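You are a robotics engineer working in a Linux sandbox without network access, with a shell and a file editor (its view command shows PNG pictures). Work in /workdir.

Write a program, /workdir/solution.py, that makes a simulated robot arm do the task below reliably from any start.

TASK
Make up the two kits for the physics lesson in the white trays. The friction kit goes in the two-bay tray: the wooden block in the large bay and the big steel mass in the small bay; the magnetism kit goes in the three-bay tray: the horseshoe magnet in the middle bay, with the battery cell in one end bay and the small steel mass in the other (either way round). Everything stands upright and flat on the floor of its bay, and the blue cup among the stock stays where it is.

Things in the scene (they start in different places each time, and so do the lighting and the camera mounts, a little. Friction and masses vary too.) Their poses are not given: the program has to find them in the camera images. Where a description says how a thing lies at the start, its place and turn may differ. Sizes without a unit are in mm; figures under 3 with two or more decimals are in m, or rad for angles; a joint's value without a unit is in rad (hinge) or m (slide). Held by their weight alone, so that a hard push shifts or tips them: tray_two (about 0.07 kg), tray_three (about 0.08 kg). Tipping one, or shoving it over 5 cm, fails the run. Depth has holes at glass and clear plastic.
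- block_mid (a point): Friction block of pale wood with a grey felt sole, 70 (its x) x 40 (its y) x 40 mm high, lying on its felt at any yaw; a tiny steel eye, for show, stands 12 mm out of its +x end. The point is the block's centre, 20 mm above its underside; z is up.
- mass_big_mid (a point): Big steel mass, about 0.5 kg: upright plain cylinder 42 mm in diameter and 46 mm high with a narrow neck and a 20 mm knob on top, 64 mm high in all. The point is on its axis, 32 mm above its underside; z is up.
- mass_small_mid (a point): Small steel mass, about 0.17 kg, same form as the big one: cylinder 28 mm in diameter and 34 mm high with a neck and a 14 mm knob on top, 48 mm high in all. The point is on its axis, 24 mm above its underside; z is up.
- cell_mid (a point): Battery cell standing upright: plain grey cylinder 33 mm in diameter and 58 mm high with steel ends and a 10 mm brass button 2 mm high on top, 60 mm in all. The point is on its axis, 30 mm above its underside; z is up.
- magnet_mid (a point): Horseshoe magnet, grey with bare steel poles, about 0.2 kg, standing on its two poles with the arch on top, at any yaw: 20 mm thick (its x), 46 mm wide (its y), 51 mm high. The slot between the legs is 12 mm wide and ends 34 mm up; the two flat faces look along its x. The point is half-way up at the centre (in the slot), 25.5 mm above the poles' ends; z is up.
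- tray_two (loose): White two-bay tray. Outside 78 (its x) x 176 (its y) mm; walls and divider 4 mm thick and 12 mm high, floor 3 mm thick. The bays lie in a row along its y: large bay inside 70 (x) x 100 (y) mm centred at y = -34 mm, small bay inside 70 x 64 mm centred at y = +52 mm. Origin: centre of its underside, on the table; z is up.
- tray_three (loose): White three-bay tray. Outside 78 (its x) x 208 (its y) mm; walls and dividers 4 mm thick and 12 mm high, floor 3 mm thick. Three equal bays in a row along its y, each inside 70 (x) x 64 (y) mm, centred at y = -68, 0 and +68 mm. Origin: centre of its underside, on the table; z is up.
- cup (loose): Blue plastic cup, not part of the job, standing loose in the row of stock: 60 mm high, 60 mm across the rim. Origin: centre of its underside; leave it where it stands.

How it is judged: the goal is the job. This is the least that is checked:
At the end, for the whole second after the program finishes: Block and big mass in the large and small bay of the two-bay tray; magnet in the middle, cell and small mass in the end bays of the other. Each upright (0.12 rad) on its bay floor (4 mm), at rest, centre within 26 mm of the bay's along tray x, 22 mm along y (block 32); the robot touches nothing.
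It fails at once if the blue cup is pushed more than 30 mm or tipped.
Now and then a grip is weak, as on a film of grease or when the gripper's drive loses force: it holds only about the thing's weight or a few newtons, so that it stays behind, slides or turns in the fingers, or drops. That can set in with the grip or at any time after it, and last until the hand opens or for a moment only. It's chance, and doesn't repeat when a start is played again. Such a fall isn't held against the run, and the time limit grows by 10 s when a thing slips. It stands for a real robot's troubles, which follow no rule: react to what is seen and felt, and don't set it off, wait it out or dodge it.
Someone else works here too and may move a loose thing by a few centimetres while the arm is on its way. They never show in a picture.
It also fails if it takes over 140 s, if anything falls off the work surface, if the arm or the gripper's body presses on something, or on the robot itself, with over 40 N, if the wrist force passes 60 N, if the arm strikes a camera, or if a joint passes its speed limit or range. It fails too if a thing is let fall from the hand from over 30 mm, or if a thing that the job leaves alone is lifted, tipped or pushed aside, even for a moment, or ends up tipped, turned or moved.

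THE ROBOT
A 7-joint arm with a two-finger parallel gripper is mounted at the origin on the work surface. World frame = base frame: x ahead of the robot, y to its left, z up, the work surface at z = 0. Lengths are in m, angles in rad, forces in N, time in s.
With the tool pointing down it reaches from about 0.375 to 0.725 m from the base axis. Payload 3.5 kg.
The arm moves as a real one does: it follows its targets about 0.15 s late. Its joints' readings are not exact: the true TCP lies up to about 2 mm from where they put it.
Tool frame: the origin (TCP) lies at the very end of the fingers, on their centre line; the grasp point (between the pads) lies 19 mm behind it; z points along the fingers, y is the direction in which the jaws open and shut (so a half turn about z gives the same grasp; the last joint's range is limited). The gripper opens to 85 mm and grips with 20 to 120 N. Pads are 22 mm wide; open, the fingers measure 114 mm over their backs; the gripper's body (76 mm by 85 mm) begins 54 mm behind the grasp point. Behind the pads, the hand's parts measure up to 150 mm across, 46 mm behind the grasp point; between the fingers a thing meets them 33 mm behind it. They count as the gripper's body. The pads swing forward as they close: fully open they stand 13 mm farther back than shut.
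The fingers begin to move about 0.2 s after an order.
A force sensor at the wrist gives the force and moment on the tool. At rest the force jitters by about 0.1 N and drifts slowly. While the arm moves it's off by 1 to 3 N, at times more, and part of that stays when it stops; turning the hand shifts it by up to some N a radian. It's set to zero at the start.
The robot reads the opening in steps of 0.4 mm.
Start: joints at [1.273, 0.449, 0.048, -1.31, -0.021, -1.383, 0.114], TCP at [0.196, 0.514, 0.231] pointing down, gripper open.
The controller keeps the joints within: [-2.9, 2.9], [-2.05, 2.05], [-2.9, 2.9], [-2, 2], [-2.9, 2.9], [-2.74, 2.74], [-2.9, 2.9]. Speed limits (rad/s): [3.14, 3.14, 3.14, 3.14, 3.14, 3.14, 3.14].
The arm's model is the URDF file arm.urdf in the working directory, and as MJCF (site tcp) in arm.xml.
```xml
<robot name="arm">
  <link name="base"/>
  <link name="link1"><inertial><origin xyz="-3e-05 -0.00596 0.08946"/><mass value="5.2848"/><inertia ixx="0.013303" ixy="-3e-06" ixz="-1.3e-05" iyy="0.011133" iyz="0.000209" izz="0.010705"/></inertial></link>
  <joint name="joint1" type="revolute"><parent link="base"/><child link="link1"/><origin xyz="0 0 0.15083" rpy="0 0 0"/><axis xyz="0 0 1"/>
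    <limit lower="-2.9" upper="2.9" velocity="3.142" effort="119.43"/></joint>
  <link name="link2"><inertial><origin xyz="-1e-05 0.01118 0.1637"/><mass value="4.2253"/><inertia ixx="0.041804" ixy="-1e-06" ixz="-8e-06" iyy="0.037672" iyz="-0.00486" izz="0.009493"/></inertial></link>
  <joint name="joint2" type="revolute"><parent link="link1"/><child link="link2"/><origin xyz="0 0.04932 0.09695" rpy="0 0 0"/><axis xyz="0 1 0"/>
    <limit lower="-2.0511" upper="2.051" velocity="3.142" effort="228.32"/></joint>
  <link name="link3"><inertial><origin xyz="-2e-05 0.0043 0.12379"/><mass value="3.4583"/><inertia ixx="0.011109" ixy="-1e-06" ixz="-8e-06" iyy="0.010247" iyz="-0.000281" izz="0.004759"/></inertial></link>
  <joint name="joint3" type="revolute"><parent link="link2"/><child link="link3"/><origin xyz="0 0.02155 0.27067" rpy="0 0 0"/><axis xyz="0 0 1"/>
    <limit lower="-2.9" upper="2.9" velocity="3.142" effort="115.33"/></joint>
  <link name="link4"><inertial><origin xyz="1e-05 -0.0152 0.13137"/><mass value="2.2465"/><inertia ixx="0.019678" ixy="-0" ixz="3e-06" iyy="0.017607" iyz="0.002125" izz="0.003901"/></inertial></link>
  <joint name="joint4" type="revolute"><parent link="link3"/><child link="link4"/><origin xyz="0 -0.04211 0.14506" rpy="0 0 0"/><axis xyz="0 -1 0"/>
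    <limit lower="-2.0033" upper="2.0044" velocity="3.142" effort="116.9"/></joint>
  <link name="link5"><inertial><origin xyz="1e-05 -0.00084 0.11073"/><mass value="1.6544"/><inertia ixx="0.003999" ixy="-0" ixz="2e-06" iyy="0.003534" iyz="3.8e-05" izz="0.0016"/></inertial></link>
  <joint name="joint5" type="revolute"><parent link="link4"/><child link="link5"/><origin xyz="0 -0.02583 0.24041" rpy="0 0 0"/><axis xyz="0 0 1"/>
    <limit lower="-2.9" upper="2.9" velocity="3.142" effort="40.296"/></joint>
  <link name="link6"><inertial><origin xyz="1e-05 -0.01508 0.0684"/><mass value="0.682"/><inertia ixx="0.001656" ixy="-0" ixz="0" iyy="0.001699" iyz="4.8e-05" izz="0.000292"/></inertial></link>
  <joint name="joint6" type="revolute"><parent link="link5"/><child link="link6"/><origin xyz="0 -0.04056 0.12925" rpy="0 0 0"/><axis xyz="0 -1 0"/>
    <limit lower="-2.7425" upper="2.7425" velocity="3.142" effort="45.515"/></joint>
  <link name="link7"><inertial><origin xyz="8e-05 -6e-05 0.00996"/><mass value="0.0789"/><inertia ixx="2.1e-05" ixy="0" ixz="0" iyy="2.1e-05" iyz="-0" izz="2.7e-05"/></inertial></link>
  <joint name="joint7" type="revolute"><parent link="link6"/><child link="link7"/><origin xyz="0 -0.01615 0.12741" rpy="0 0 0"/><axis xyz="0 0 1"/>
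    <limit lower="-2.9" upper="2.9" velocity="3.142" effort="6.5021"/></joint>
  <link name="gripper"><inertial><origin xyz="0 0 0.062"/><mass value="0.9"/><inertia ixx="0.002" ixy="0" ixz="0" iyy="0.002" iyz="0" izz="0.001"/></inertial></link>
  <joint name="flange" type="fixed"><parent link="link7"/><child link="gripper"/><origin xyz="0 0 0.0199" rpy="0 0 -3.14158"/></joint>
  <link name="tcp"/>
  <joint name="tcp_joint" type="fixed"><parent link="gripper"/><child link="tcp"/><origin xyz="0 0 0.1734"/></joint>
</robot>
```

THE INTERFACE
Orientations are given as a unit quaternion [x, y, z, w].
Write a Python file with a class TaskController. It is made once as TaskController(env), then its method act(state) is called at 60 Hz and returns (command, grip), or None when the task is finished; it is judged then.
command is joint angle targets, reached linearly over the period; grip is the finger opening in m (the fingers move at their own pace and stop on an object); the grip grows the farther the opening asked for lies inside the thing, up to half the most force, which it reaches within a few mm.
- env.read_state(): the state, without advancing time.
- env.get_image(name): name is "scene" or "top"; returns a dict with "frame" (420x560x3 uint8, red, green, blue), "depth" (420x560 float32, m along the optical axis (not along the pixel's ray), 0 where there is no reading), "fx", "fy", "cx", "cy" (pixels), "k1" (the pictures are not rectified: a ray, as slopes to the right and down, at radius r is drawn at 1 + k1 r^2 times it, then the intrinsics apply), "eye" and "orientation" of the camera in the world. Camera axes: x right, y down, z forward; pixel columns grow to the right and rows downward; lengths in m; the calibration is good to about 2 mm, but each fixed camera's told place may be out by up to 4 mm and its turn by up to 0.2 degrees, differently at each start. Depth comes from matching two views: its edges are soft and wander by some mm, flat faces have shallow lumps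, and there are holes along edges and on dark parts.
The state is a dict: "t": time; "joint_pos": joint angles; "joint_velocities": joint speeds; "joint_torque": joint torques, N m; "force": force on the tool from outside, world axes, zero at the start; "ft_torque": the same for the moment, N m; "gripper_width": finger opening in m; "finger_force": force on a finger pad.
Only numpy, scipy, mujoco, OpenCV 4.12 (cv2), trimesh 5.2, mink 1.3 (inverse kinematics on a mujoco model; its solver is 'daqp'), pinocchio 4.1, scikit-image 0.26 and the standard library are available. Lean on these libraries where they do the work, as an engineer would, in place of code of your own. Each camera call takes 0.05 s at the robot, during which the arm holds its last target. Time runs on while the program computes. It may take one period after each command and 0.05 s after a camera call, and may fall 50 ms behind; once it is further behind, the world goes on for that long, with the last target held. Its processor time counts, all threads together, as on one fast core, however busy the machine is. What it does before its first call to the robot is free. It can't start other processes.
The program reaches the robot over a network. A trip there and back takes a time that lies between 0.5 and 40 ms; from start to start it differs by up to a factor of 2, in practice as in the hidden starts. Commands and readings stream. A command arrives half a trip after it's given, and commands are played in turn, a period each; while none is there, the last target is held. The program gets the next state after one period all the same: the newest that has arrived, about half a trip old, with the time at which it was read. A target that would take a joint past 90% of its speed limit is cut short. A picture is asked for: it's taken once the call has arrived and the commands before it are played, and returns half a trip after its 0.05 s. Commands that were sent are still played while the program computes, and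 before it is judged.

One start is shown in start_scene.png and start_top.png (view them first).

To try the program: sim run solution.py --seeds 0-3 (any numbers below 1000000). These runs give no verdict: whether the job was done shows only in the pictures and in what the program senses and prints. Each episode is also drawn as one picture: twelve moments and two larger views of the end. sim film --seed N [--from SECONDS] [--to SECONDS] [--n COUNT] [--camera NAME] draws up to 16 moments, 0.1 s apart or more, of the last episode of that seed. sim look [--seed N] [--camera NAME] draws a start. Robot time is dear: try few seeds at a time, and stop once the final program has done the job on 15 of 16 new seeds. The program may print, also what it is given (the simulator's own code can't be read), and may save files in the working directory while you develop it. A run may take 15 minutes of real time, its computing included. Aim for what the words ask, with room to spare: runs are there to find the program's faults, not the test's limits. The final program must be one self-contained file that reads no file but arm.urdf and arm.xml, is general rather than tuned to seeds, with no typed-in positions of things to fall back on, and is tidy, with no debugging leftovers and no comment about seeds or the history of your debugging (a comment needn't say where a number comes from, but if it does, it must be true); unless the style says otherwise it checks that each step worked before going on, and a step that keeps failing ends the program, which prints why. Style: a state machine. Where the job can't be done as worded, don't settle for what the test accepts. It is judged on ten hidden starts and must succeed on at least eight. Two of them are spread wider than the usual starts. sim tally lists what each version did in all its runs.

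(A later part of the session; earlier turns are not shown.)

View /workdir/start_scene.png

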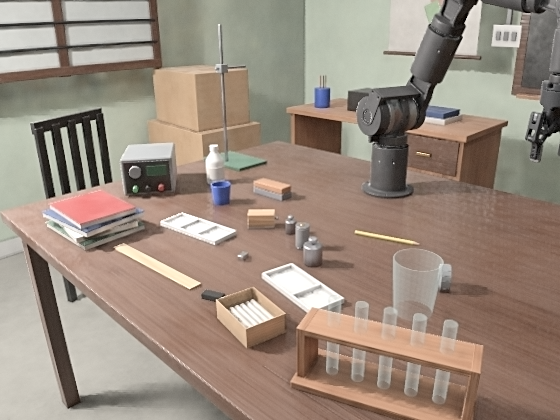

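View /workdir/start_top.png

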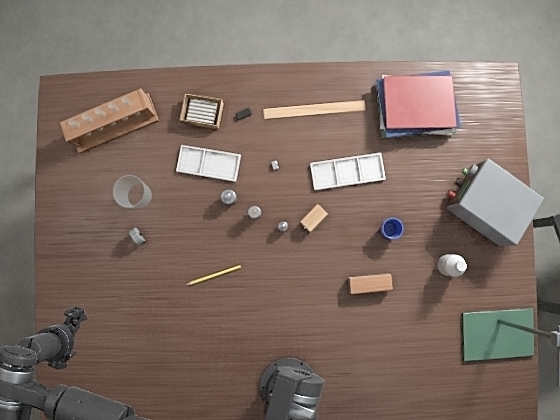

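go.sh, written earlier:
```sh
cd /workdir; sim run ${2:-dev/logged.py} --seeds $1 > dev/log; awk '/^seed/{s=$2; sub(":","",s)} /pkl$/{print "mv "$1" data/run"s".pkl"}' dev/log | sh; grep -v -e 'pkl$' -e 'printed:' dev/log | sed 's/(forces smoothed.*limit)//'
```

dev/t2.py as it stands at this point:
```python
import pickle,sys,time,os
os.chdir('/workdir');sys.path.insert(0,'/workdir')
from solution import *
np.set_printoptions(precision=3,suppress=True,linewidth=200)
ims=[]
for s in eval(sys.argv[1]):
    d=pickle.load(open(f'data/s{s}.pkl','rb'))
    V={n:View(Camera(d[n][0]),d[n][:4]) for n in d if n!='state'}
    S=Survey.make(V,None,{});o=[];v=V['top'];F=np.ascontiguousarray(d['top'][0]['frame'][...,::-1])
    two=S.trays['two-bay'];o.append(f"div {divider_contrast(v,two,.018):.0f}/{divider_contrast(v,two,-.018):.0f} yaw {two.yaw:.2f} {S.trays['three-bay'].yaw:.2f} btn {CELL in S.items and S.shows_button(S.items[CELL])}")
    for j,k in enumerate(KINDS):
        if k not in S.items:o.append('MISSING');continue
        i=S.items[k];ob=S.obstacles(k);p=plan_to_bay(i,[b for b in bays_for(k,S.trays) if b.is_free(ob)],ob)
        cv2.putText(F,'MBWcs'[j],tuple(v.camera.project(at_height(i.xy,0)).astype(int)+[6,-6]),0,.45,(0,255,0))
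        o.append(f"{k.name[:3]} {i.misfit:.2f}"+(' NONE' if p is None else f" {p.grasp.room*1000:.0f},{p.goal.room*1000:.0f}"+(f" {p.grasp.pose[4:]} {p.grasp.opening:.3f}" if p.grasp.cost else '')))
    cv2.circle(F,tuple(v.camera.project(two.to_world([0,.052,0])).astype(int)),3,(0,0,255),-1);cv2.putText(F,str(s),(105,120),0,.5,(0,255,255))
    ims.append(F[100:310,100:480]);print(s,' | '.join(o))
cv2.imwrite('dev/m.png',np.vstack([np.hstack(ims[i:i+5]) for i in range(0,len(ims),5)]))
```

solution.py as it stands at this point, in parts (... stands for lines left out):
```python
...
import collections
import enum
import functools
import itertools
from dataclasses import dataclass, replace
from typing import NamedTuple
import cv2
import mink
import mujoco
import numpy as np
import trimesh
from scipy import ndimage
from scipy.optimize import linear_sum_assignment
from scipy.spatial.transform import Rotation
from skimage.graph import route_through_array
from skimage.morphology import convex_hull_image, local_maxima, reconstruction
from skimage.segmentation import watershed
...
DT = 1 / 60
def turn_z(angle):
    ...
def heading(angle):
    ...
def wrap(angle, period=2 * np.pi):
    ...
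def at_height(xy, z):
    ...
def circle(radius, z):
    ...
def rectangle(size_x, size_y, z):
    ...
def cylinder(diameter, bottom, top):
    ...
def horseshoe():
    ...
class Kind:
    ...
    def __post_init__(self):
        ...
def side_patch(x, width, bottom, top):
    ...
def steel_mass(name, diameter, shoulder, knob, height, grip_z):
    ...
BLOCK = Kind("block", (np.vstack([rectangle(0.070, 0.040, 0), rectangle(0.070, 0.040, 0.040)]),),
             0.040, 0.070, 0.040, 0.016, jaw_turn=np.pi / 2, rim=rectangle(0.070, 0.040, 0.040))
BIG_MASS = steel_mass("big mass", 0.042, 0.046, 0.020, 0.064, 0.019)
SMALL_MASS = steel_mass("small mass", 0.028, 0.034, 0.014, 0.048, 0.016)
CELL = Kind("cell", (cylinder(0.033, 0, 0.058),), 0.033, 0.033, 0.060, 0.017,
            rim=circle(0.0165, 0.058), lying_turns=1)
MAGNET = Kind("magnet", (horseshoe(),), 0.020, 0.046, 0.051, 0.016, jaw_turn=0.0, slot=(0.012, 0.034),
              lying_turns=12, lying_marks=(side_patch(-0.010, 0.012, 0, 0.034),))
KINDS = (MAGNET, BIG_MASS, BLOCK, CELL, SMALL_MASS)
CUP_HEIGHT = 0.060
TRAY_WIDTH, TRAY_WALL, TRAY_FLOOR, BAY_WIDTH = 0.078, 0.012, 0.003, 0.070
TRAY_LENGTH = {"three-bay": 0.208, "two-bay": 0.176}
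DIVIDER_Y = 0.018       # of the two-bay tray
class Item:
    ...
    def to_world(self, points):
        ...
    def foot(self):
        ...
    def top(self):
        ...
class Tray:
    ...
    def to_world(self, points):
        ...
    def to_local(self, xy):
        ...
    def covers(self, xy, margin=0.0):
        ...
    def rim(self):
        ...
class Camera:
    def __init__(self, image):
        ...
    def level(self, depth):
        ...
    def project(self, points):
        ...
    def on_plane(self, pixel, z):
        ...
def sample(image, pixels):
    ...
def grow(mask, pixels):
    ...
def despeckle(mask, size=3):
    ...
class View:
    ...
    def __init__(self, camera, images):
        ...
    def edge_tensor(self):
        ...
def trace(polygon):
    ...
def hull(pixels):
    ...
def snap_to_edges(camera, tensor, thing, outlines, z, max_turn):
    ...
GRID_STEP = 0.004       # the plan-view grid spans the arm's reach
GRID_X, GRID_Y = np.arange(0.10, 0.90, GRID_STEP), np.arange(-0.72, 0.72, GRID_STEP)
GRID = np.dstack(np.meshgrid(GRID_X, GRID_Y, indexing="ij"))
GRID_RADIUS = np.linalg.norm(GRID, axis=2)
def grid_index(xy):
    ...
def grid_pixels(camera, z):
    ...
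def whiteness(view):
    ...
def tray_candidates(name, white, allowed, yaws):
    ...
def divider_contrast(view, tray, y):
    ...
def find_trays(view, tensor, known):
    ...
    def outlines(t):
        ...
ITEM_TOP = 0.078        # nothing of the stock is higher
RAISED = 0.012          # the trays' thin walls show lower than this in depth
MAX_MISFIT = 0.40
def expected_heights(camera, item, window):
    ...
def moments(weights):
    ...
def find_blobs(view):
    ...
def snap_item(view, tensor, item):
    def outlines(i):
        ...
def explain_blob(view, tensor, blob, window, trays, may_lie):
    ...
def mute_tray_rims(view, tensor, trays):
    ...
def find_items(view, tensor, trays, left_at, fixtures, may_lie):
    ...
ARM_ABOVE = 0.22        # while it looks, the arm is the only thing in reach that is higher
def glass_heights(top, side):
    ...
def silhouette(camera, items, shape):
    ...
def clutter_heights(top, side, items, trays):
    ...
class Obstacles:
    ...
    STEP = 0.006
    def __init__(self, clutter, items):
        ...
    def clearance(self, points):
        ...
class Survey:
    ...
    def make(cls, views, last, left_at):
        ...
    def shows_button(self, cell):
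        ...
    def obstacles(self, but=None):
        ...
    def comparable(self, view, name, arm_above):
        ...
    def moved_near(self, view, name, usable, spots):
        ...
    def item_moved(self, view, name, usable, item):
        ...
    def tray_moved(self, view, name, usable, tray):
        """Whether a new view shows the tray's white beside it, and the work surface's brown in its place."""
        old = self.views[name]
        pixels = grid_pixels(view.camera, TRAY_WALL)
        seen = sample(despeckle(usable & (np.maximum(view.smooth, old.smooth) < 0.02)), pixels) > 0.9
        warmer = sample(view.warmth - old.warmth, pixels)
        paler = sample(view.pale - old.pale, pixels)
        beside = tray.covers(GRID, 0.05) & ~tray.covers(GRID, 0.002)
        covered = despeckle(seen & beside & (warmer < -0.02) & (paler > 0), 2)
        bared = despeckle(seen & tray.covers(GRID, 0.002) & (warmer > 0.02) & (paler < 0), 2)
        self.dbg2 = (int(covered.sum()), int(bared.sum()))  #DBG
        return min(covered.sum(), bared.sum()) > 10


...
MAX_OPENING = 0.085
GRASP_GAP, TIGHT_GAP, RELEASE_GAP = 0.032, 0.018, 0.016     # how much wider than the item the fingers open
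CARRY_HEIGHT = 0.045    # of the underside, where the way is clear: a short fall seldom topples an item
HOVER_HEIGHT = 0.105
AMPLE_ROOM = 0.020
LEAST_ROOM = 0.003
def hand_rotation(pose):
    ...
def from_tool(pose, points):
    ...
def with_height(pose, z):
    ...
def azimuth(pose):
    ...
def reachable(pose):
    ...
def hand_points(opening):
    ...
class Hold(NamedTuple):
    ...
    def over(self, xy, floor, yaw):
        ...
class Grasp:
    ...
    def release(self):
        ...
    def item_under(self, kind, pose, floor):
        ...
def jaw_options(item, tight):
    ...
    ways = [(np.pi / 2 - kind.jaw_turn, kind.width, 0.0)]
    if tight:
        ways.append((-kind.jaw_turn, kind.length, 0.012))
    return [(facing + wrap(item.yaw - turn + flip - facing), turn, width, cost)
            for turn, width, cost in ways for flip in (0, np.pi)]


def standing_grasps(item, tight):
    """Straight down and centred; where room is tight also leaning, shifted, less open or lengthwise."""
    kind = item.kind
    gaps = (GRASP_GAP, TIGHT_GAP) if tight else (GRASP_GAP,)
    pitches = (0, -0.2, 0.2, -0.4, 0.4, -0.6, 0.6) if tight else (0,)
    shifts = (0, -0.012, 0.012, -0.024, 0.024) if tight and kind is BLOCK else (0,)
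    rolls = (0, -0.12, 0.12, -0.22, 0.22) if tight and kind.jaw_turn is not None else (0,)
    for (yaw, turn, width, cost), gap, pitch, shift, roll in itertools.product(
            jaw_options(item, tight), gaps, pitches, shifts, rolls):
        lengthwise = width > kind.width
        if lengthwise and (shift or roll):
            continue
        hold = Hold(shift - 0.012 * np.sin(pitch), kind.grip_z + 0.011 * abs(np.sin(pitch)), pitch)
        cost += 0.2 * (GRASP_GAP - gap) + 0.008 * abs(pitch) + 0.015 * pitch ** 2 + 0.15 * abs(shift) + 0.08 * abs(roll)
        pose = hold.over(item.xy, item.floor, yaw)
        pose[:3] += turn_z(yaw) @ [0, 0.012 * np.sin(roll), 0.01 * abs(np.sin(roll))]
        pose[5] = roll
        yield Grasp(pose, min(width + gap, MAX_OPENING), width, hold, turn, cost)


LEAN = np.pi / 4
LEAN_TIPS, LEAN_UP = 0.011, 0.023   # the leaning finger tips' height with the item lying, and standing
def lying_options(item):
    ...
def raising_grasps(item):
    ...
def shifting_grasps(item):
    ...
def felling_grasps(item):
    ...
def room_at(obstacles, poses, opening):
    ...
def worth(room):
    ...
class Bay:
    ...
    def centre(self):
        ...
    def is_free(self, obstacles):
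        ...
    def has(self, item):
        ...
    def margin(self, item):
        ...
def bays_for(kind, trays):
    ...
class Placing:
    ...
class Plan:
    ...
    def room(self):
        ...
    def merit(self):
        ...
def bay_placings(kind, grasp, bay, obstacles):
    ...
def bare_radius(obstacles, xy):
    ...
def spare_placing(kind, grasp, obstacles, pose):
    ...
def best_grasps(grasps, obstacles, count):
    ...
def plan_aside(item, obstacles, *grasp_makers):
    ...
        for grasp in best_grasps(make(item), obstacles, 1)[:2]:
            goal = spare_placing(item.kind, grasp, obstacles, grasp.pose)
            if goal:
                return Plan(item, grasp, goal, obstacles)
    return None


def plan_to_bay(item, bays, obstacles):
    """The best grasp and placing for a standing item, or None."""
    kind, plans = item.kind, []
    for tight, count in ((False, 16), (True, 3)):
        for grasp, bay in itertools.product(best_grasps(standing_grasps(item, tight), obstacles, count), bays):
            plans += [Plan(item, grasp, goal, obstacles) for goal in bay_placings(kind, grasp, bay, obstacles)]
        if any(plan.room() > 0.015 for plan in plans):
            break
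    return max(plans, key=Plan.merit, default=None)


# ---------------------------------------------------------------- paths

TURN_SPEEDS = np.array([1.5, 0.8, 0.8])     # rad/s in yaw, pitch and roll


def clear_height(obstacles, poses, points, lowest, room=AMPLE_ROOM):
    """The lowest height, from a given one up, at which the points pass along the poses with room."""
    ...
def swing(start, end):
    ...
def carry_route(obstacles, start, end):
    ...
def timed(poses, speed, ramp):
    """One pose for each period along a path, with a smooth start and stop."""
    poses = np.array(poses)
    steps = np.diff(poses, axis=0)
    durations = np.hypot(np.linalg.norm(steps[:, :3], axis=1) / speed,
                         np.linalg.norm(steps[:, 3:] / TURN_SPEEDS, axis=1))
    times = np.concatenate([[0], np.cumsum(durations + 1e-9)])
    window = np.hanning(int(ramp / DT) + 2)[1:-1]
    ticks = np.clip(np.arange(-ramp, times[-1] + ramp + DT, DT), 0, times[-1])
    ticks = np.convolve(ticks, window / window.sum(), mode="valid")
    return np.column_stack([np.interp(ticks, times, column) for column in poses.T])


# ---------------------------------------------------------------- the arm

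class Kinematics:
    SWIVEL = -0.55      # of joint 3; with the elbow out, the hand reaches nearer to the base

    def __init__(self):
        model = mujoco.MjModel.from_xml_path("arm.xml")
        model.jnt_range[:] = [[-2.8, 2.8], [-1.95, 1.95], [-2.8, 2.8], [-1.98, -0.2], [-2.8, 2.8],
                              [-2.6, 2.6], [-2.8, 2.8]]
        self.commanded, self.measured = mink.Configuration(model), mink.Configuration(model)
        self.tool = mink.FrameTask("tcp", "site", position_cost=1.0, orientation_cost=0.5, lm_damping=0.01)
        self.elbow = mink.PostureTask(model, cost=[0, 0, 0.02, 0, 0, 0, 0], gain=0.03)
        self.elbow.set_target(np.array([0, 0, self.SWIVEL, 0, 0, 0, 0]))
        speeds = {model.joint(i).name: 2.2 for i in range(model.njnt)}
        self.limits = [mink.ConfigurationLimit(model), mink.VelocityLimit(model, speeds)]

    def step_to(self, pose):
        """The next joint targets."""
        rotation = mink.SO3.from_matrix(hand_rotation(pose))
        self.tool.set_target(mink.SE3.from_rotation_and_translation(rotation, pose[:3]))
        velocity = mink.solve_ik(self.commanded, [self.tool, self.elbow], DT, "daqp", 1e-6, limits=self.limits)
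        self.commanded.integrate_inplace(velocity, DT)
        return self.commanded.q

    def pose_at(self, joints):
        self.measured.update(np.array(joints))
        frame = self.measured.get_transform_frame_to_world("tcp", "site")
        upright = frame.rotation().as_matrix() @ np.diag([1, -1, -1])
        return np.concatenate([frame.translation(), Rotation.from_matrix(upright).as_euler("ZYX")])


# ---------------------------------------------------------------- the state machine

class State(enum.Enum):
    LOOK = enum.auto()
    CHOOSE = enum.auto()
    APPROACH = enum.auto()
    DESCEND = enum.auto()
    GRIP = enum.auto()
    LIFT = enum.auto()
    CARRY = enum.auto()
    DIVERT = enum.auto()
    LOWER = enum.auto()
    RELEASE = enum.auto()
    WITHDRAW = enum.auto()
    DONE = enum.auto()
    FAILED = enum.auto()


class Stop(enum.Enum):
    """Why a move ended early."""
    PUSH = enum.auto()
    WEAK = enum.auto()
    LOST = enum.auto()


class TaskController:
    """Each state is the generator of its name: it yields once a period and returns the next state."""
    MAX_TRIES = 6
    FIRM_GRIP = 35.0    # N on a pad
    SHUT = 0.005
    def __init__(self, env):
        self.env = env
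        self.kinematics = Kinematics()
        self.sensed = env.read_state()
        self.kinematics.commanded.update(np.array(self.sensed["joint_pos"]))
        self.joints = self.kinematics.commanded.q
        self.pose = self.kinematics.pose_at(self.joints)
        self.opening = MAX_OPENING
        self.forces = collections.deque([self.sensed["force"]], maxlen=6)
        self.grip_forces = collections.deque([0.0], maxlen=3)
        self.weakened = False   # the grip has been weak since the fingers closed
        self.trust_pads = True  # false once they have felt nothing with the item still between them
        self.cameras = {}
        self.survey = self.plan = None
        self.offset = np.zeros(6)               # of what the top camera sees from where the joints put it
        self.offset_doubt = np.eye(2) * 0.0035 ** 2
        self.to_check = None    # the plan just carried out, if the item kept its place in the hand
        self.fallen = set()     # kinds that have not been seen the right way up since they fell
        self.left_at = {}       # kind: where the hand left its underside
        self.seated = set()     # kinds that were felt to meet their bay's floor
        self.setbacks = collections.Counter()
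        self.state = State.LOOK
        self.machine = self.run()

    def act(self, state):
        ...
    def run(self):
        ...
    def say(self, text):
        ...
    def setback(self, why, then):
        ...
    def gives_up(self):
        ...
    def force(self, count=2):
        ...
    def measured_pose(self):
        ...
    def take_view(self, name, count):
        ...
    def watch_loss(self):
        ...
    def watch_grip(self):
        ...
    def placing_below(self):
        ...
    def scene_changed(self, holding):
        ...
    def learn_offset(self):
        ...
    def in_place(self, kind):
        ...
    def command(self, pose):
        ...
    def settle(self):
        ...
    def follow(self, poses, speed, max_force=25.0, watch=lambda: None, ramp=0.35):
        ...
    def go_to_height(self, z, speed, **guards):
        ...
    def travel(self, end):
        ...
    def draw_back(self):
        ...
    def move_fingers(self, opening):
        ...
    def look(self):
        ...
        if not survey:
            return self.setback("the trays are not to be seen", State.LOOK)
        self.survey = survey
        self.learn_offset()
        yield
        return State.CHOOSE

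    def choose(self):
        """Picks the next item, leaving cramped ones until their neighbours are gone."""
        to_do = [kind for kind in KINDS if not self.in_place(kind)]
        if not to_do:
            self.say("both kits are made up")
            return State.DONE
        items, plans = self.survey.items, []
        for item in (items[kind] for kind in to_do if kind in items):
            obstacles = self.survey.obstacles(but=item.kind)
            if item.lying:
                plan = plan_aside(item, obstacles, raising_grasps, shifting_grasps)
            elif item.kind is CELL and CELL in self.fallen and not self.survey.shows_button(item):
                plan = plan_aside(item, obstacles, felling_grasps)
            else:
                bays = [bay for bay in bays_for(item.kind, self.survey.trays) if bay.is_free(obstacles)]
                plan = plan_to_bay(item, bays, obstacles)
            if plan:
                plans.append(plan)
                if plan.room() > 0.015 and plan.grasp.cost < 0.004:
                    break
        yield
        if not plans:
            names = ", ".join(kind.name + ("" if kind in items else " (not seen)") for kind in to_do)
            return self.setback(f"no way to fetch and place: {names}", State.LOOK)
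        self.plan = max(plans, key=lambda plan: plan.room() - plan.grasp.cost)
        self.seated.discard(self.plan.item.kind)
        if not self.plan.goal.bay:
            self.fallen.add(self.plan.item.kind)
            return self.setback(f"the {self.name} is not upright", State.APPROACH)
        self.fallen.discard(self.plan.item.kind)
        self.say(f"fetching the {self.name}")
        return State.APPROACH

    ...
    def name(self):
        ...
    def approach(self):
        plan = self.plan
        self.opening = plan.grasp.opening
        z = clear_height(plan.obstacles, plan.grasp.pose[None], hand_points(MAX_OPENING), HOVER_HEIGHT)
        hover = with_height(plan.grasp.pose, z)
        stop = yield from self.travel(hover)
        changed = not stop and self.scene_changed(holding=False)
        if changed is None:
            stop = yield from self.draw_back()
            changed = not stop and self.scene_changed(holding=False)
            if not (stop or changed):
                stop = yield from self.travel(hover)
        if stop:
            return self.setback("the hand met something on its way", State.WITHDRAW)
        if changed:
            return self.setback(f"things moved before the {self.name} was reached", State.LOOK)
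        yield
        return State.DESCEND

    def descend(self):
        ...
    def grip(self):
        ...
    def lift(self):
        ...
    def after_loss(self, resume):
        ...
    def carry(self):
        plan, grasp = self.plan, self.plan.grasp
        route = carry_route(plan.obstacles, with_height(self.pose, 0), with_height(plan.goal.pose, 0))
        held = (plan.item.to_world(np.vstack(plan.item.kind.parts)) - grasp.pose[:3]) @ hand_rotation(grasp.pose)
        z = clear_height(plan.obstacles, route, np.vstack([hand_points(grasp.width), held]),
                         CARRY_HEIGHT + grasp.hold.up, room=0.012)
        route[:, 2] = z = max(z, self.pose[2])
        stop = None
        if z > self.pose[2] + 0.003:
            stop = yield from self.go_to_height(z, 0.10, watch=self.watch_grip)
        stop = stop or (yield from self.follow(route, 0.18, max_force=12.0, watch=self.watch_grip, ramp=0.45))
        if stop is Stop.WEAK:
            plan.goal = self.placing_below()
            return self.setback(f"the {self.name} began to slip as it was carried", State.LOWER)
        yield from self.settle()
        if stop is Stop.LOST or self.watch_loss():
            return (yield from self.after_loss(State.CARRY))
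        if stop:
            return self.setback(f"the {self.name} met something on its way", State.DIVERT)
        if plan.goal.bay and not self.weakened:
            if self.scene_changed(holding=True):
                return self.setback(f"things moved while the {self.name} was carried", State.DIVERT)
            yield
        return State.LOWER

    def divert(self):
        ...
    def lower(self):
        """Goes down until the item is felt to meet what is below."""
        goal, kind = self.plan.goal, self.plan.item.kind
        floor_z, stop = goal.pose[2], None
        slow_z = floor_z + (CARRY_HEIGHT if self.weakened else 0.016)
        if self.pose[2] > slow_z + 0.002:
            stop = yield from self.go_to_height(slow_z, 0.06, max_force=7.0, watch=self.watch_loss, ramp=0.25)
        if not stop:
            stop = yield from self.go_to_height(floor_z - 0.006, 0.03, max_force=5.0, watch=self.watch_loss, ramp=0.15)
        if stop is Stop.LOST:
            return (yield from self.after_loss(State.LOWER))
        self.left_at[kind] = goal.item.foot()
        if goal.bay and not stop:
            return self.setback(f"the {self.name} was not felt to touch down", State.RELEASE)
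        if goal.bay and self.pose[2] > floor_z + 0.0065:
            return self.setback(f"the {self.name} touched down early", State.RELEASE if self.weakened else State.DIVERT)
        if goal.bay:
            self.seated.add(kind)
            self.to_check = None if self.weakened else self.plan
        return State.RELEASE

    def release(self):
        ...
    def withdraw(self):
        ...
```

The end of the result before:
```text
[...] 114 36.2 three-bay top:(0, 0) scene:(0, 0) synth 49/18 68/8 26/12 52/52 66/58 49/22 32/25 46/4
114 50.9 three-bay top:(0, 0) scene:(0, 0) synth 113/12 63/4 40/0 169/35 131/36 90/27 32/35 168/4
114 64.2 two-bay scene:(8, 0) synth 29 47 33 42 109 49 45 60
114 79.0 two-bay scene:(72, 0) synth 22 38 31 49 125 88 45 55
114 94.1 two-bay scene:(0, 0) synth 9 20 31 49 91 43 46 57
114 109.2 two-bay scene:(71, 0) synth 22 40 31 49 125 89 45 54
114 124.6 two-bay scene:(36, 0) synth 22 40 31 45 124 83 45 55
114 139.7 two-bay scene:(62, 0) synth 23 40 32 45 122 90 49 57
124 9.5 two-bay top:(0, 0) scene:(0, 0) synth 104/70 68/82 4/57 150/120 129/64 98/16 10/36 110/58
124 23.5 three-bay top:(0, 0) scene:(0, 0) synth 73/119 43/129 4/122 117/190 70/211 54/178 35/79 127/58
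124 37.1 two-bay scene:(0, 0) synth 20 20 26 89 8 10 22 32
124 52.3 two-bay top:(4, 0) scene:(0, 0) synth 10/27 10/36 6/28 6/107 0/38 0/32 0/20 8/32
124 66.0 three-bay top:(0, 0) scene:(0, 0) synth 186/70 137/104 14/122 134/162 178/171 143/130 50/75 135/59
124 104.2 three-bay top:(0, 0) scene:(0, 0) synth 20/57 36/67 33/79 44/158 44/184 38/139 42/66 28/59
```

```bash
cd /workdir; python - <<'E'
s=open('solution.py').read()
def rep(a,b):
    global s
    assert s.count(a)==1,(s.count(a),a)
    s=s.replace(a,b)
def between(a,b,new):
    global s
    i=s.index(a);j=s.index(b,i) if b else len(s)
    s=s[:i]+new+s[j:]
s=''.join(l for l in s.splitlines(True) if '#DBG' not in l)
rep("bared.sum()) > 10","bared.sum()) > 6")
between('def plan_to_bay','# ---------------------------------------------------------------- paths','''def plan_to_bay(item, bays, obstacles, tight):
    """The best grasp and placing for a standing item, or None."""
    grasps = best_grasps(standing_grasps(item, tight), obstacles, 3 if tight else 16)
    plans = [Plan(item, grasp, goal, obstacles) for grasp, bay in itertools.product(grasps, bays)
             for goal in bay_placings(item.kind, grasp, bay, obstacles)]
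    return max(plans, key=Plan.merit, default=None)


''')
rep("def standing_grasps(item, tight):","def standing_grasps(item, tight=True):")
between('    def choose(self)','    @property\n    def name','''    def plan_for(self, item, tight):
        """To its bay if that can be done; else to bare work surface, to stand it up or grip it better."""
        kind, obstacles = item.kind, self.survey.obstacles(but=item.kind)
        if item.lying:
            return plan_aside(item, obstacles, raising_grasps, shifting_grasps)
        if kind is CELL and CELL in self.fallen and not self.survey.shows_button(item):
            return plan_aside(item, obstacles, felling_grasps)
        self.fallen.discard(kind)
        bays = [bay for bay in bays_for(kind, self.survey.trays) if bay.is_free(obstacles)]
        plan = plan_to_bay(item, bays, obstacles, tight)
        room = plan.room() if plan else 0.0
        if tight and room < 0.010 and kind not in self.set_aside:
            aside = plan_aside(item, obstacles, standing_grasps)
            if aside and aside.room() > room + 0.004:
                return aside
        return plan

    def choose(self):
        """Picks the next item, leaving cramped ones until their neighbours are gone."""
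        to_do = [kind for kind in KINDS if not self.in_place(kind)]
        if not to_do:
            self.say("both kits are made up")
            return State.DONE
        items = [self.survey.items[kind] for kind in to_do if kind in self.survey.items]
        self.fallen.update(item.kind for item in items if item.lying)
        easy = (self.plan_for(item, tight=False) for item in items)
        plan = next((p for p in easy if p and p.room() > 0.015), None)
        if not plan:
            plans = filter(None, (self.plan_for(item, tight=True) for item in items))
            plan = max(plans, key=lambda p: p.room() - p.grasp.cost, default=None)
        yield
        if not plan:
            names = ", ".join(kind.name + ("" if kind in self.survey.items else " (not seen)") for kind in to_do)
            return self.setback(f"no way to fetch and place: {names}", State.LOOK)
        self.plan, kind = plan, plan.item.kind
        self.seated.discard(kind)
        if kind in self.fallen:
            return self.setback(f"the {self.name} is not upright", State.APPROACH)
        self.say(f"fetching the {self.name}" if plan.goal.bay else f"setting the {self.name} aside for a better grip")
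        return State.APPROACH

''')
rep('''        if goal.bay:
            self.seated.add(kind)
            self.to_check = None if self.weakened else self.plan
''','''        if goal.bay:
            self.seated.add(kind)
            self.to_check = None if self.weakened else self.plan
        elif goal.item is not self.plan.item and not self.weakened and kind not in self.fallen:
            self.set_aside.add(kind)
''')
rep("        self.left_at = {} ","        self.set_aside = set()  # kinds that have been moved to bare work surface\n        self.left_at = {} ")
rep('''        changed = not stop and self.scene_changed(holding=False)
        if changed is None:''','''        alarm = f"things moved before the {self.name} was reached"
        changed = not stop and self.setbacks[alarm] < self.MAX_ALARMS and self.scene_changed(holding=False)
        if changed is None:''')
rep('''self.setback(f"things moved before the {self.name} was reached", State.LOOK)''','''self.setback(alarm, State.LOOK)''')
rep('''        if plan.goal.bay and not self.weakened:
            if self.scene_changed(holding=True):
                return self.setback(f"things moved while the {self.name} was carried", State.DIVERT)''','''        alarm = f"things moved while the {self.name} was carried"
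        if plan.goal.bay and not self.weakened and self.setbacks[alarm] < self.MAX_ALARMS:
            if self.scene_changed(holding=True):
                return self.setback(alarm, State.DIVERT)''')
rep("    MAX_TRIES = 6\n","    MAX_TRIES = 6\n    MAX_ALARMS = 2      # after so many alarms from the cameras at one step, it goes by touch alone\n")
open('solution.py','w').write(s)
s=open('dev/t2.py').read().replace("if b.is_free(ob)],ob)","if b.is_free(ob)],ob,True)");open('dev/t2.py','w').write(s)
E
awk 'length>120{print FNR}' solution.py; rm -rf data/run0 data/run6 data/run16 data/run21; sh dev/go.sh 100,114
```

```text
seed 100: ran (95.42 s, 4.4 s of it while the program computed)
  peaks : {'wrist_N': 31.42, 'joint_speed': 0.67}
       0.6 s  fetching the magnet
             magnet err [-2.1 -1.2] m0.09 margin 9.4 touch 0.4
      15.9 s  fetching the big mass
             big mass err [ 0.6 -1.7] m0.17 margin 9.5 touch 0.6
      30.1 s  fetching the cell
             cell err [1.1 0.8] m0.10 margin 14.9 touch 0.3
      43.2 s  fetching the small mass
             small mass err [-2.8  2.3] m0.12 margin 15.3 touch 0.5
      56.2 s  setting the block aside for a better grip
            grasp [ 0.503  0.33   0.018  0.924 -0.2    0.   ] 0.085 0.019
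             block err [ 0.6 -0.9] m0.16 margin -171.1 touch 0.6
      68.0 s  fetching the block
      73.9 s  the block began to slip as it was carried
      79.9 s  fetching the block
             block err [ 0.8 -0.7] m0.14 margin 13.6 touch 0.3
      94.0 s  both kits are made up
       offset [-0.854 -1.123]
seed 114: ran (83.79 s, 6.28 s of it while the program computed)
  peaks : {'wrist_N': 29.89, 'joint_speed': 0.69}
       0.9 s  fetching the magnet
             magnet err [-1.2 -1.7] m0.12 margin 10.9 touch 0.3
      14.3 s  fetching the big mass
             big mass err [-3.1  1.8] m0.12 margin 8.5 touch 0.7
      28.3 s  fetching the cell
             cell err [0.2 0.1] m0.11 margin 15.3 touch 0.4
      41.9 s  fetching the small mass
             small mass err [-0.2  1.5] m0.10 margin 16.5 touch 0.6
      56.2 s  setting the block aside for a better grip
            grasp [0.519 0.155 0.016 1.127 0.    0.   ] 0.085 0.02
             block err [ 0.7 -2. ] m0.18 margin -163.0 touch 0.6
      68.5 s  fetching the block
             block err [-1.  -1.7] m0.14 margin 12.9 touch 0.6
      82.3 s  both kits are made up
       offset [-3.054 -0.746]
seed 100 drawn, picture: /workdir/pics/film_70_100.png
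seed 114 drawn, picture: /workdir/pics/film_70_114.png
2 run
```

```bash
cd /workdir; md5sum solution.py; sh dev/go.sh 2000-2007 solution.py | grep -v -e fetching -e drawn; cp dev/log dev/final1.log
```

```text
478ed87e9cbcbc16e2f8074da45fa3a5  solution.py
seed 2000: ran (78.87 s, 3.17 s of it while the program computed)
  peaks : {'wrist_N': 20.3, 'joint_speed': 0.63}; upsets: ['block was moved 18 mm at 2.6 s']
      77.5 s  both kits are made up
seed 2001: ran (73.93 s, 3.38 s of it while the program computed)
  peaks : {'wrist_N': 17.08, 'joint_speed': 0.58}
      72.6 s  both kits are made up
seed 2002: ran (95.7 s, 4.73 s of it while the program computed)
  peaks : {'wrist_N': 18.16, 'joint_speed': 0.69}
       6.5 s  the magnet began to slip as it was lifted
      15.7 s  the magnet began to slip as it was lifted
      94.4 s  both kits are made up
seed 2003: ran (73.88 s, 4.32 s of it while the program computed)
  peaks : {'wrist_N': 18.71, 'joint_speed': 0.71}
      72.6 s  both kits are made up
seed 2004: ran (73.19 s, 3.4 s of it while the program computed)
  peaks : {'wrist_N': 17.86, 'joint_speed': 0.61}; upsets: ['block was moved 35 mm at 1.9 s']
      71.9 s  both kits are made up
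seed 2005: ran (81.58 s, 5.25 s of it while the program computed)
  peaks : {'wrist_N': 15.22, 'joint_speed': 0.65}; upsets: ['block was moved 27 mm at 2.4 s']
       3.2 s  things moved before the magnet was reached
      36.8 s  the magnet began to slip as it was lifted
      80.3 s  both kits are made up
seed 2006: ran (80.83 s, 4.29 s of it while the program computed)
  peaks : {'wrist_N': 22.56, 'joint_speed': 0.67}; upsets: ['block was moved 24 mm at 9.9 s']
      79.5 s  both kits are made up
seed 2007: ran (74.92 s, 5.98 s of it while the program computed)
  peaks : {'wrist_N': 16.03, 'joint_speed': 0.73}; upsets: ['block was moved 34 mm at 15.0 s']
      15.7 s  things moved before the block was reached
      73.6 s  both kits are made up
8 run
```

```bash
cd /workdir; cat > dev/ends.py <<'E'
import cv2,numpy as np,sys,re
fs=re.findall(r'picture: (\S+)',open(sys.argv[1]).read());T=[]
for f in fs:
    im=cv2.imread(f);a=cv2.resize(im[790:990,110:490],None,fx=1.3,fy=1.3,interpolation=cv2.INTER_CUBIC);b=cv2.resize(im[860:1030,750:1040],(444,260),interpolation=cv2.INTER_CUBIC)
    t=np.hstack([a,b]);cv2.putText(t,f.split('_')[-1][:-4],(5,250),0,.7,(0,255,255),2);T.append(t)
cv2.imwrite('dev/m.png',np.vstack([np.hstack(T[i:i+2]) for i in range(0,len(T),2)]))
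E
python dev/ends.py dev/final1.log; sim tally | tail -2
```

View /workdir/dev/m.png

```text
version 8, dev/logged.py: 6 runs, on seeds 100,105,114,124; peak wrist force 31 N, highest fall 0 mm, largest shift of a thing to be left alone 0 mm
version 9, solution.py as it stands: 8 runs, on seeds 2000-2007; peak wrist force 23 N, highest fall 0 mm, largest shift of a thing to be left alone 0 mm
```

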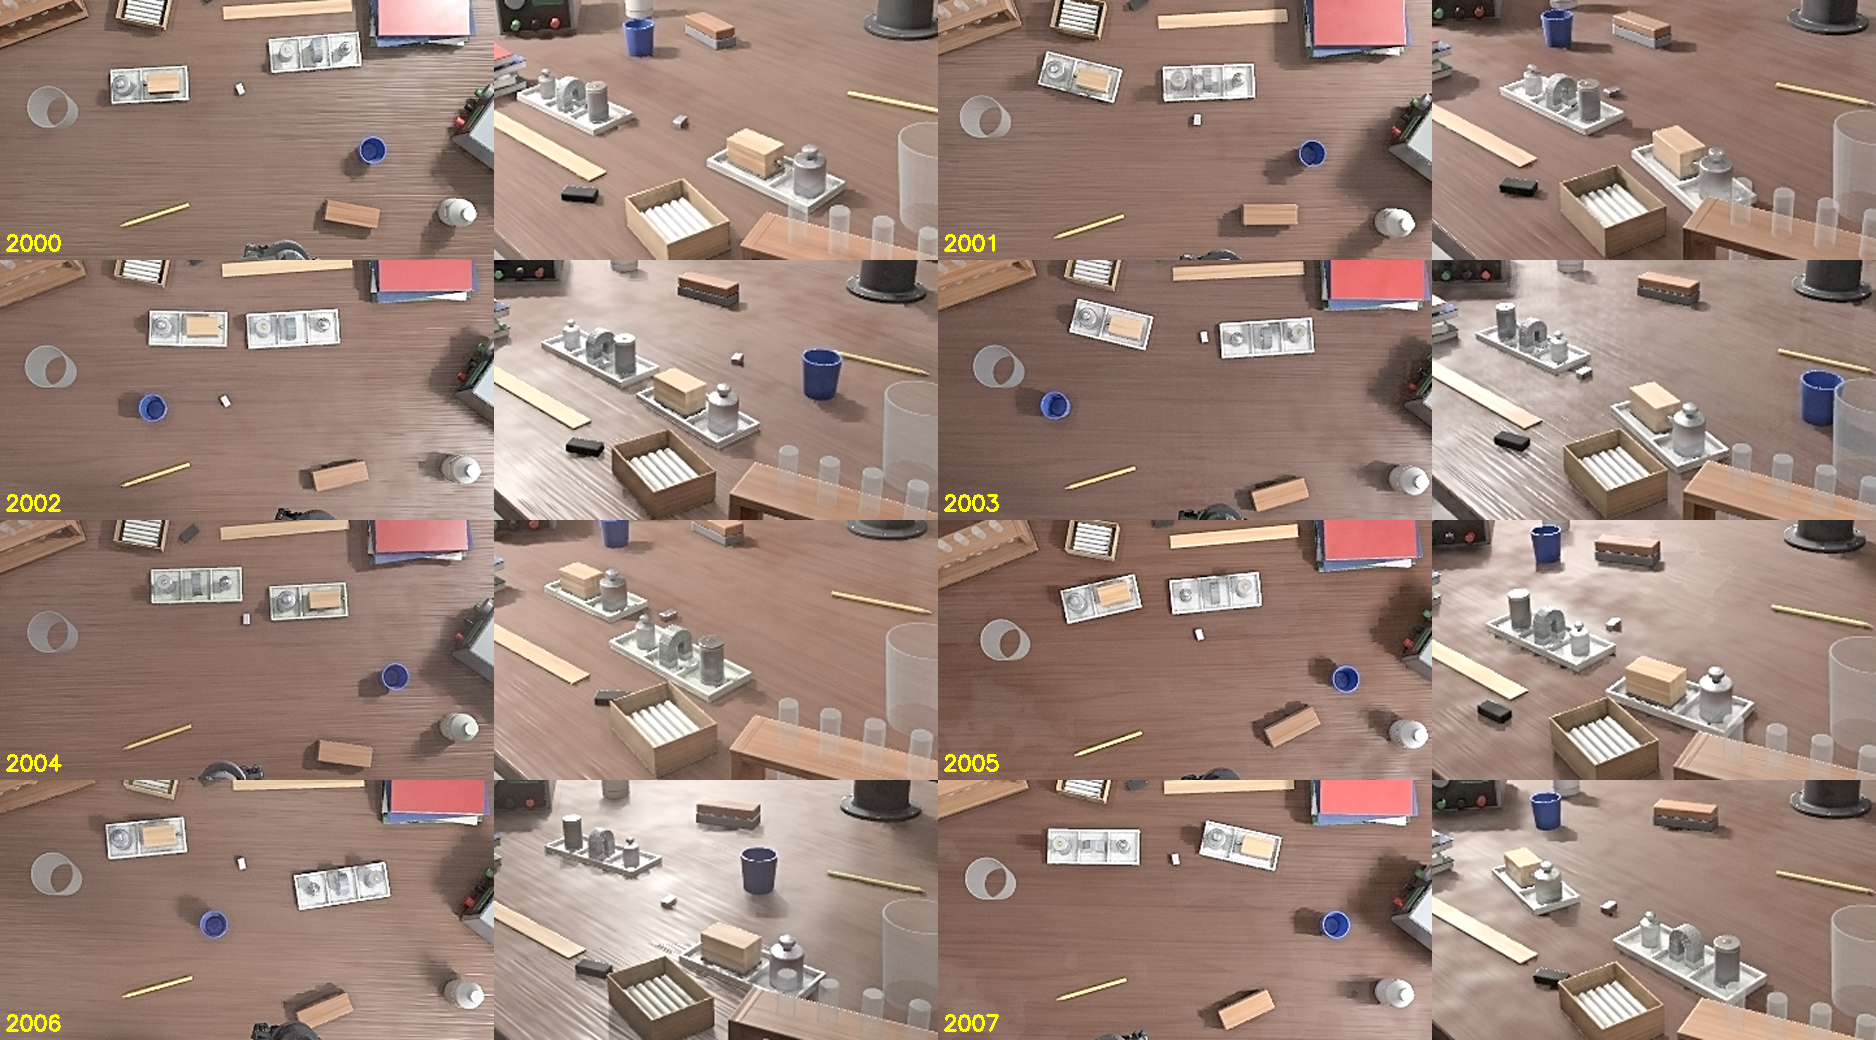

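```bash
cd /workdir; sh dev/go.sh 2008-2015 solution.py | grep -v -e fetching -e drawn; cp dev/log dev/final2.log; grep -c fetching dev/final1.log dev/final2.log; python dev/ends.py dev/final2.log; sim tally | tail -1
```

View /workdir/dev/m.png

```text
seed 2008: ran (90.42 s, 4.44 s of it while the program computed)
  peaks : {'wrist_N': 18.75, 'joint_speed': 0.56}
       6.5 s  the magnet began to slip as it was lifted
      41.0 s  the block began to slip as it was lifted
      89.1 s  both kits are made up
seed 2009: ran (97.52 s, 6.89 s of it while the program computed)
  peaks : {'wrist_N': 16.93, 'joint_speed': 0.67}; upsets: ['block was moved 31 mm at 2.4 s']
       3.1 s  things moved before the big mass was reached
      66.4 s  the magnet began to slip as it was lifted
      76.2 s  the magnet began to slip as it was lifted
      96.2 s  both kits are made up
seed 2010: ran (70.23 s, 3.77 s of it while the program computed)
  peaks : {'wrist_N': 20.12, 'joint_speed': 0.64}
      68.9 s  both kits are made up
seed 2011: ran (77.89 s, 3.65 s of it while the program computed)
  peaks : {'wrist_N': 21.45, 'joint_speed': 0.69}; upsets: ['block was moved 30 mm at 2.1 s']
       2.9 s  things moved before the magnet was reached
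      76.6 s  both kits are made up
seed 2012: ran (74.31 s, 2.4 s of it while the program computed)
  peaks : {'wrist_N': 21.16, 'joint_speed': 0.48}
      73.0 s  both kits are made up
seed 2013: ran (79.98 s, 4.13 s of it while the program computed)
  peaks : {'wrist_N': 25.17, 'joint_speed': 0.79}; upsets: ['block was moved 24 mm at 2.6 s']
       3.6 s  things moved before the magnet was reached
      78.7 s  both kits are made up
seed 2014: ran (85.99 s, 6.2 s of it while the program computed)
  peaks : {'wrist_N': 22.9, 'joint_speed': 0.59}; upsets: ['block was moved 28 mm at 1.7 s']
       2.1 s  things moved before the magnet was reached
       9.3 s  the magnet began to slip as it was lifted
      84.7 s  both kits are made up
seed 2015: ran (89.64 s, 3.64 s of it while the program computed)
  peaks : {'wrist_N': 19.16, 'joint_speed': 0.71}; upsets: ['block was moved 31 mm at 2.6 s']
       6.5 s  the magnet began to slip as it was lifted
      88.3 s  both kits are made up
8 run
dev/final1.log:45
dev/final2.log:50
version 9, solution.py as it stands: 16 runs, on seeds 2000-2015; peak wrist force 25 N, highest fall 0 mm, largest shift of a thing to be left alone 0 mm
```

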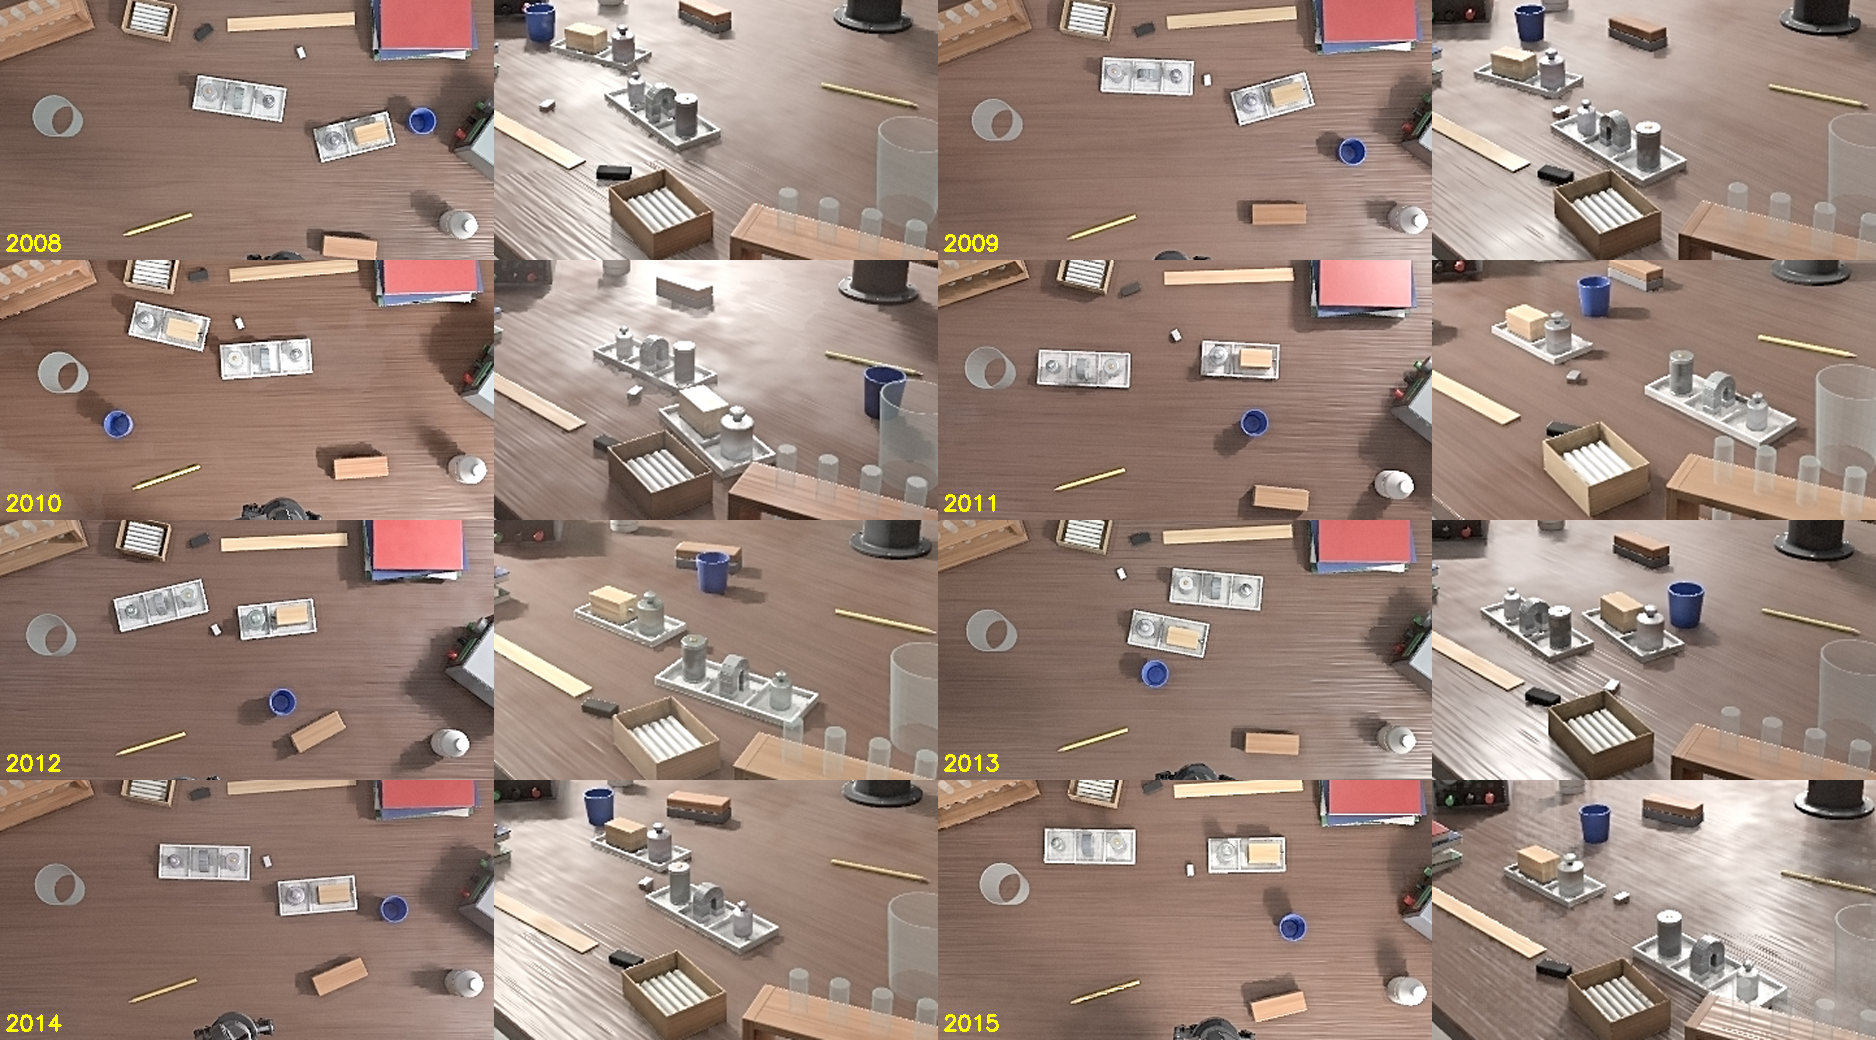

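```bash
cd /workdir; cat > dev/probe.py <<'E'
import sys;sys.path.insert(0,'/workdir')
import solution as S
class TaskController(S.TaskController):
    tr=[]
    def act(s,st):
        r=super().act(st)
        if s.state.name in('LIFT','LOWER'): s.tr.append(round(st['finger_force']))
        if s.state.name in('CARRY','RELEASE'): print(s.name,s.tr[:45]);return None
        return r
E
sh dev/go.sh 2002,2008,2014,2015 dev/probe.py | grep -v drawn
```

```text
seed 2002: ran (9.14 s, 1.18 s of it while the program computed)
  peaks : {'wrist_N': 4.97, 'joint_speed': 0.27}
       1.6 s  fetching the magnet
    magnet [60, 60, 60, 60, 60, 60, 60, 60, 60, 60, 60, 60, 60, 60, 60, 60, 60, 59, 59, 59, 59, 59, 59, 59, 59, 59, 59, 59, 59, 59, 59, 59, 59, 59, 59, 59, 59, 59, 59, 59, 59, 59, 59, 59, 59]
seed 2008: ran (8.6 s, 0.44 s of it while the program computed)
  peaks : {'wrist_N': 5.47, 'joint_speed': 0.24}
       0.9 s  fetching the magnet
    magnet [59, 59, 59, 59, 59, 59, 59, 59, 59, 59, 59, 59, 59, 59, 59, 59, 59, 59, 59, 59, 59, 59, 59, 59, 59, 59, 59, 59, 59, 59, 59, 59, 59, 59, 59, 59, 59, 59, 59, 59, 59, 59, 59, 59, 59]
seed 2014: ran (12.01 s, 1.71 s of it while the program computed)
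  peaks : {'wrist_N': 5.69, 'joint_speed': 0.51}; upsets: ['block was moved 28 mm at 2.2 s']
       1.2 s  fetching the magnet
       2.6 s  things moved before the magnet was reached
       5.6 s  fetching the magnet
    magnet [60, 60, 60, 60, 60, 60, 60, 60, 60, 60, 60, 60, 60, 60, 60, 60, 60, 59, 59, 59, 59, 59, 59, 59, 59, 59, 59, 59, 59, 59, 59, 59, 59, 59, 59, 59, 59, 59, 59, 59, 59, 59, 59, 59, 59]
seed 2015: ran (8.12 s, 0.4 s of it while the program computed)
  peaks : {'wrist_N': 4.3, 'joint_speed': 0.24}; upsets: ['block was moved 31 mm at 2.7 s']
       0.8 s  fetching the magnet
    magnet [60, 60, 60, 60, 60, 60, 60, 60, 60, 60, 60, 60, 60, 60, 60, 60, 60, 60, 60, 59, 59, 59, 59, 59, 59, 59, 59, 59, 59, 59, 59, 59, 59, 59, 59, 59, 59, 59, 59, 59, 59, 59, 59, 59, 59]
4 run
```

```bash
cd /workdir; md5sum solution.py; grep -nE 'DBG|dbg|open\(|seed' solution.py; rm -rf data dev __pycache__; sim tally; ls
```

```text
478ed87e9cbcbc16e2f8074da45fa3a5  solution.py
87:        points = np.vstack([trimesh.sample.sample_surface(mesh, 12000, seed=0)[0] for mesh in meshes])
version 1, dev/grab.py: 2 runs, on seeds 0-1; peak wrist force 0 N, highest fall 0 mm, largest shift of a thing to be left alone 0 mm
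version 2, dev/grab.py: 20 runs, on seeds 2-21; peak wrist force 0 N, highest fall 0 mm, largest shift of a thing to be left alone 0 mm
version 3, dev/logged.py: 2 runs, on seeds 0-1; peak wrist force 21 N, highest fall 0 mm, largest shift of a thing to be left alone 0 mm
version 4, dev/logged.py: 4 runs, on seeds 0,6,16,21; peak wrist force 22 N, highest fall 0 mm, largest shift of a thing to be left alone 0 mm
version 5, dev/topple.py: 4 runs, on seeds 2,4,13,19; peak wrist force 33 N, highest fall 1 mm, largest shift of a thing to be left alone 0 mm
version 6, dev/topple.py: 2 runs, on seeds 4-5; peak wrist force 24 N, highest fall 0 mm, largest shift of a thing to be left alone 0 mm
version 7, dev/grab.py: 30 runs, on seeds 100-129; peak wrist force 0 N, highest fall 0 mm, largest shift of a thing to be left alone 0 mm
version 8, dev/logged.py: 6 runs, on seeds 100,105,114,124; peak wrist force 31 N, highest fall 0 mm, largest shift of a thing to be left alone 0 mm
version 9, solution.py as it stands: 16 runs, on seeds 2000-2015; peak wrist force 25 N, highest fall 0 mm, largest shift of a thing to be left alone 0 mm
version 10, dev/probe.py: 4 runs, on seeds 2002,2008,2014-2015; peak wrist force 6 N, highest fall 0 mm, largest shift of a thing to be left alone 0 mm
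arm.urdf
arm.xml
pics
solution.py
start_scene.png
start_top.png
```

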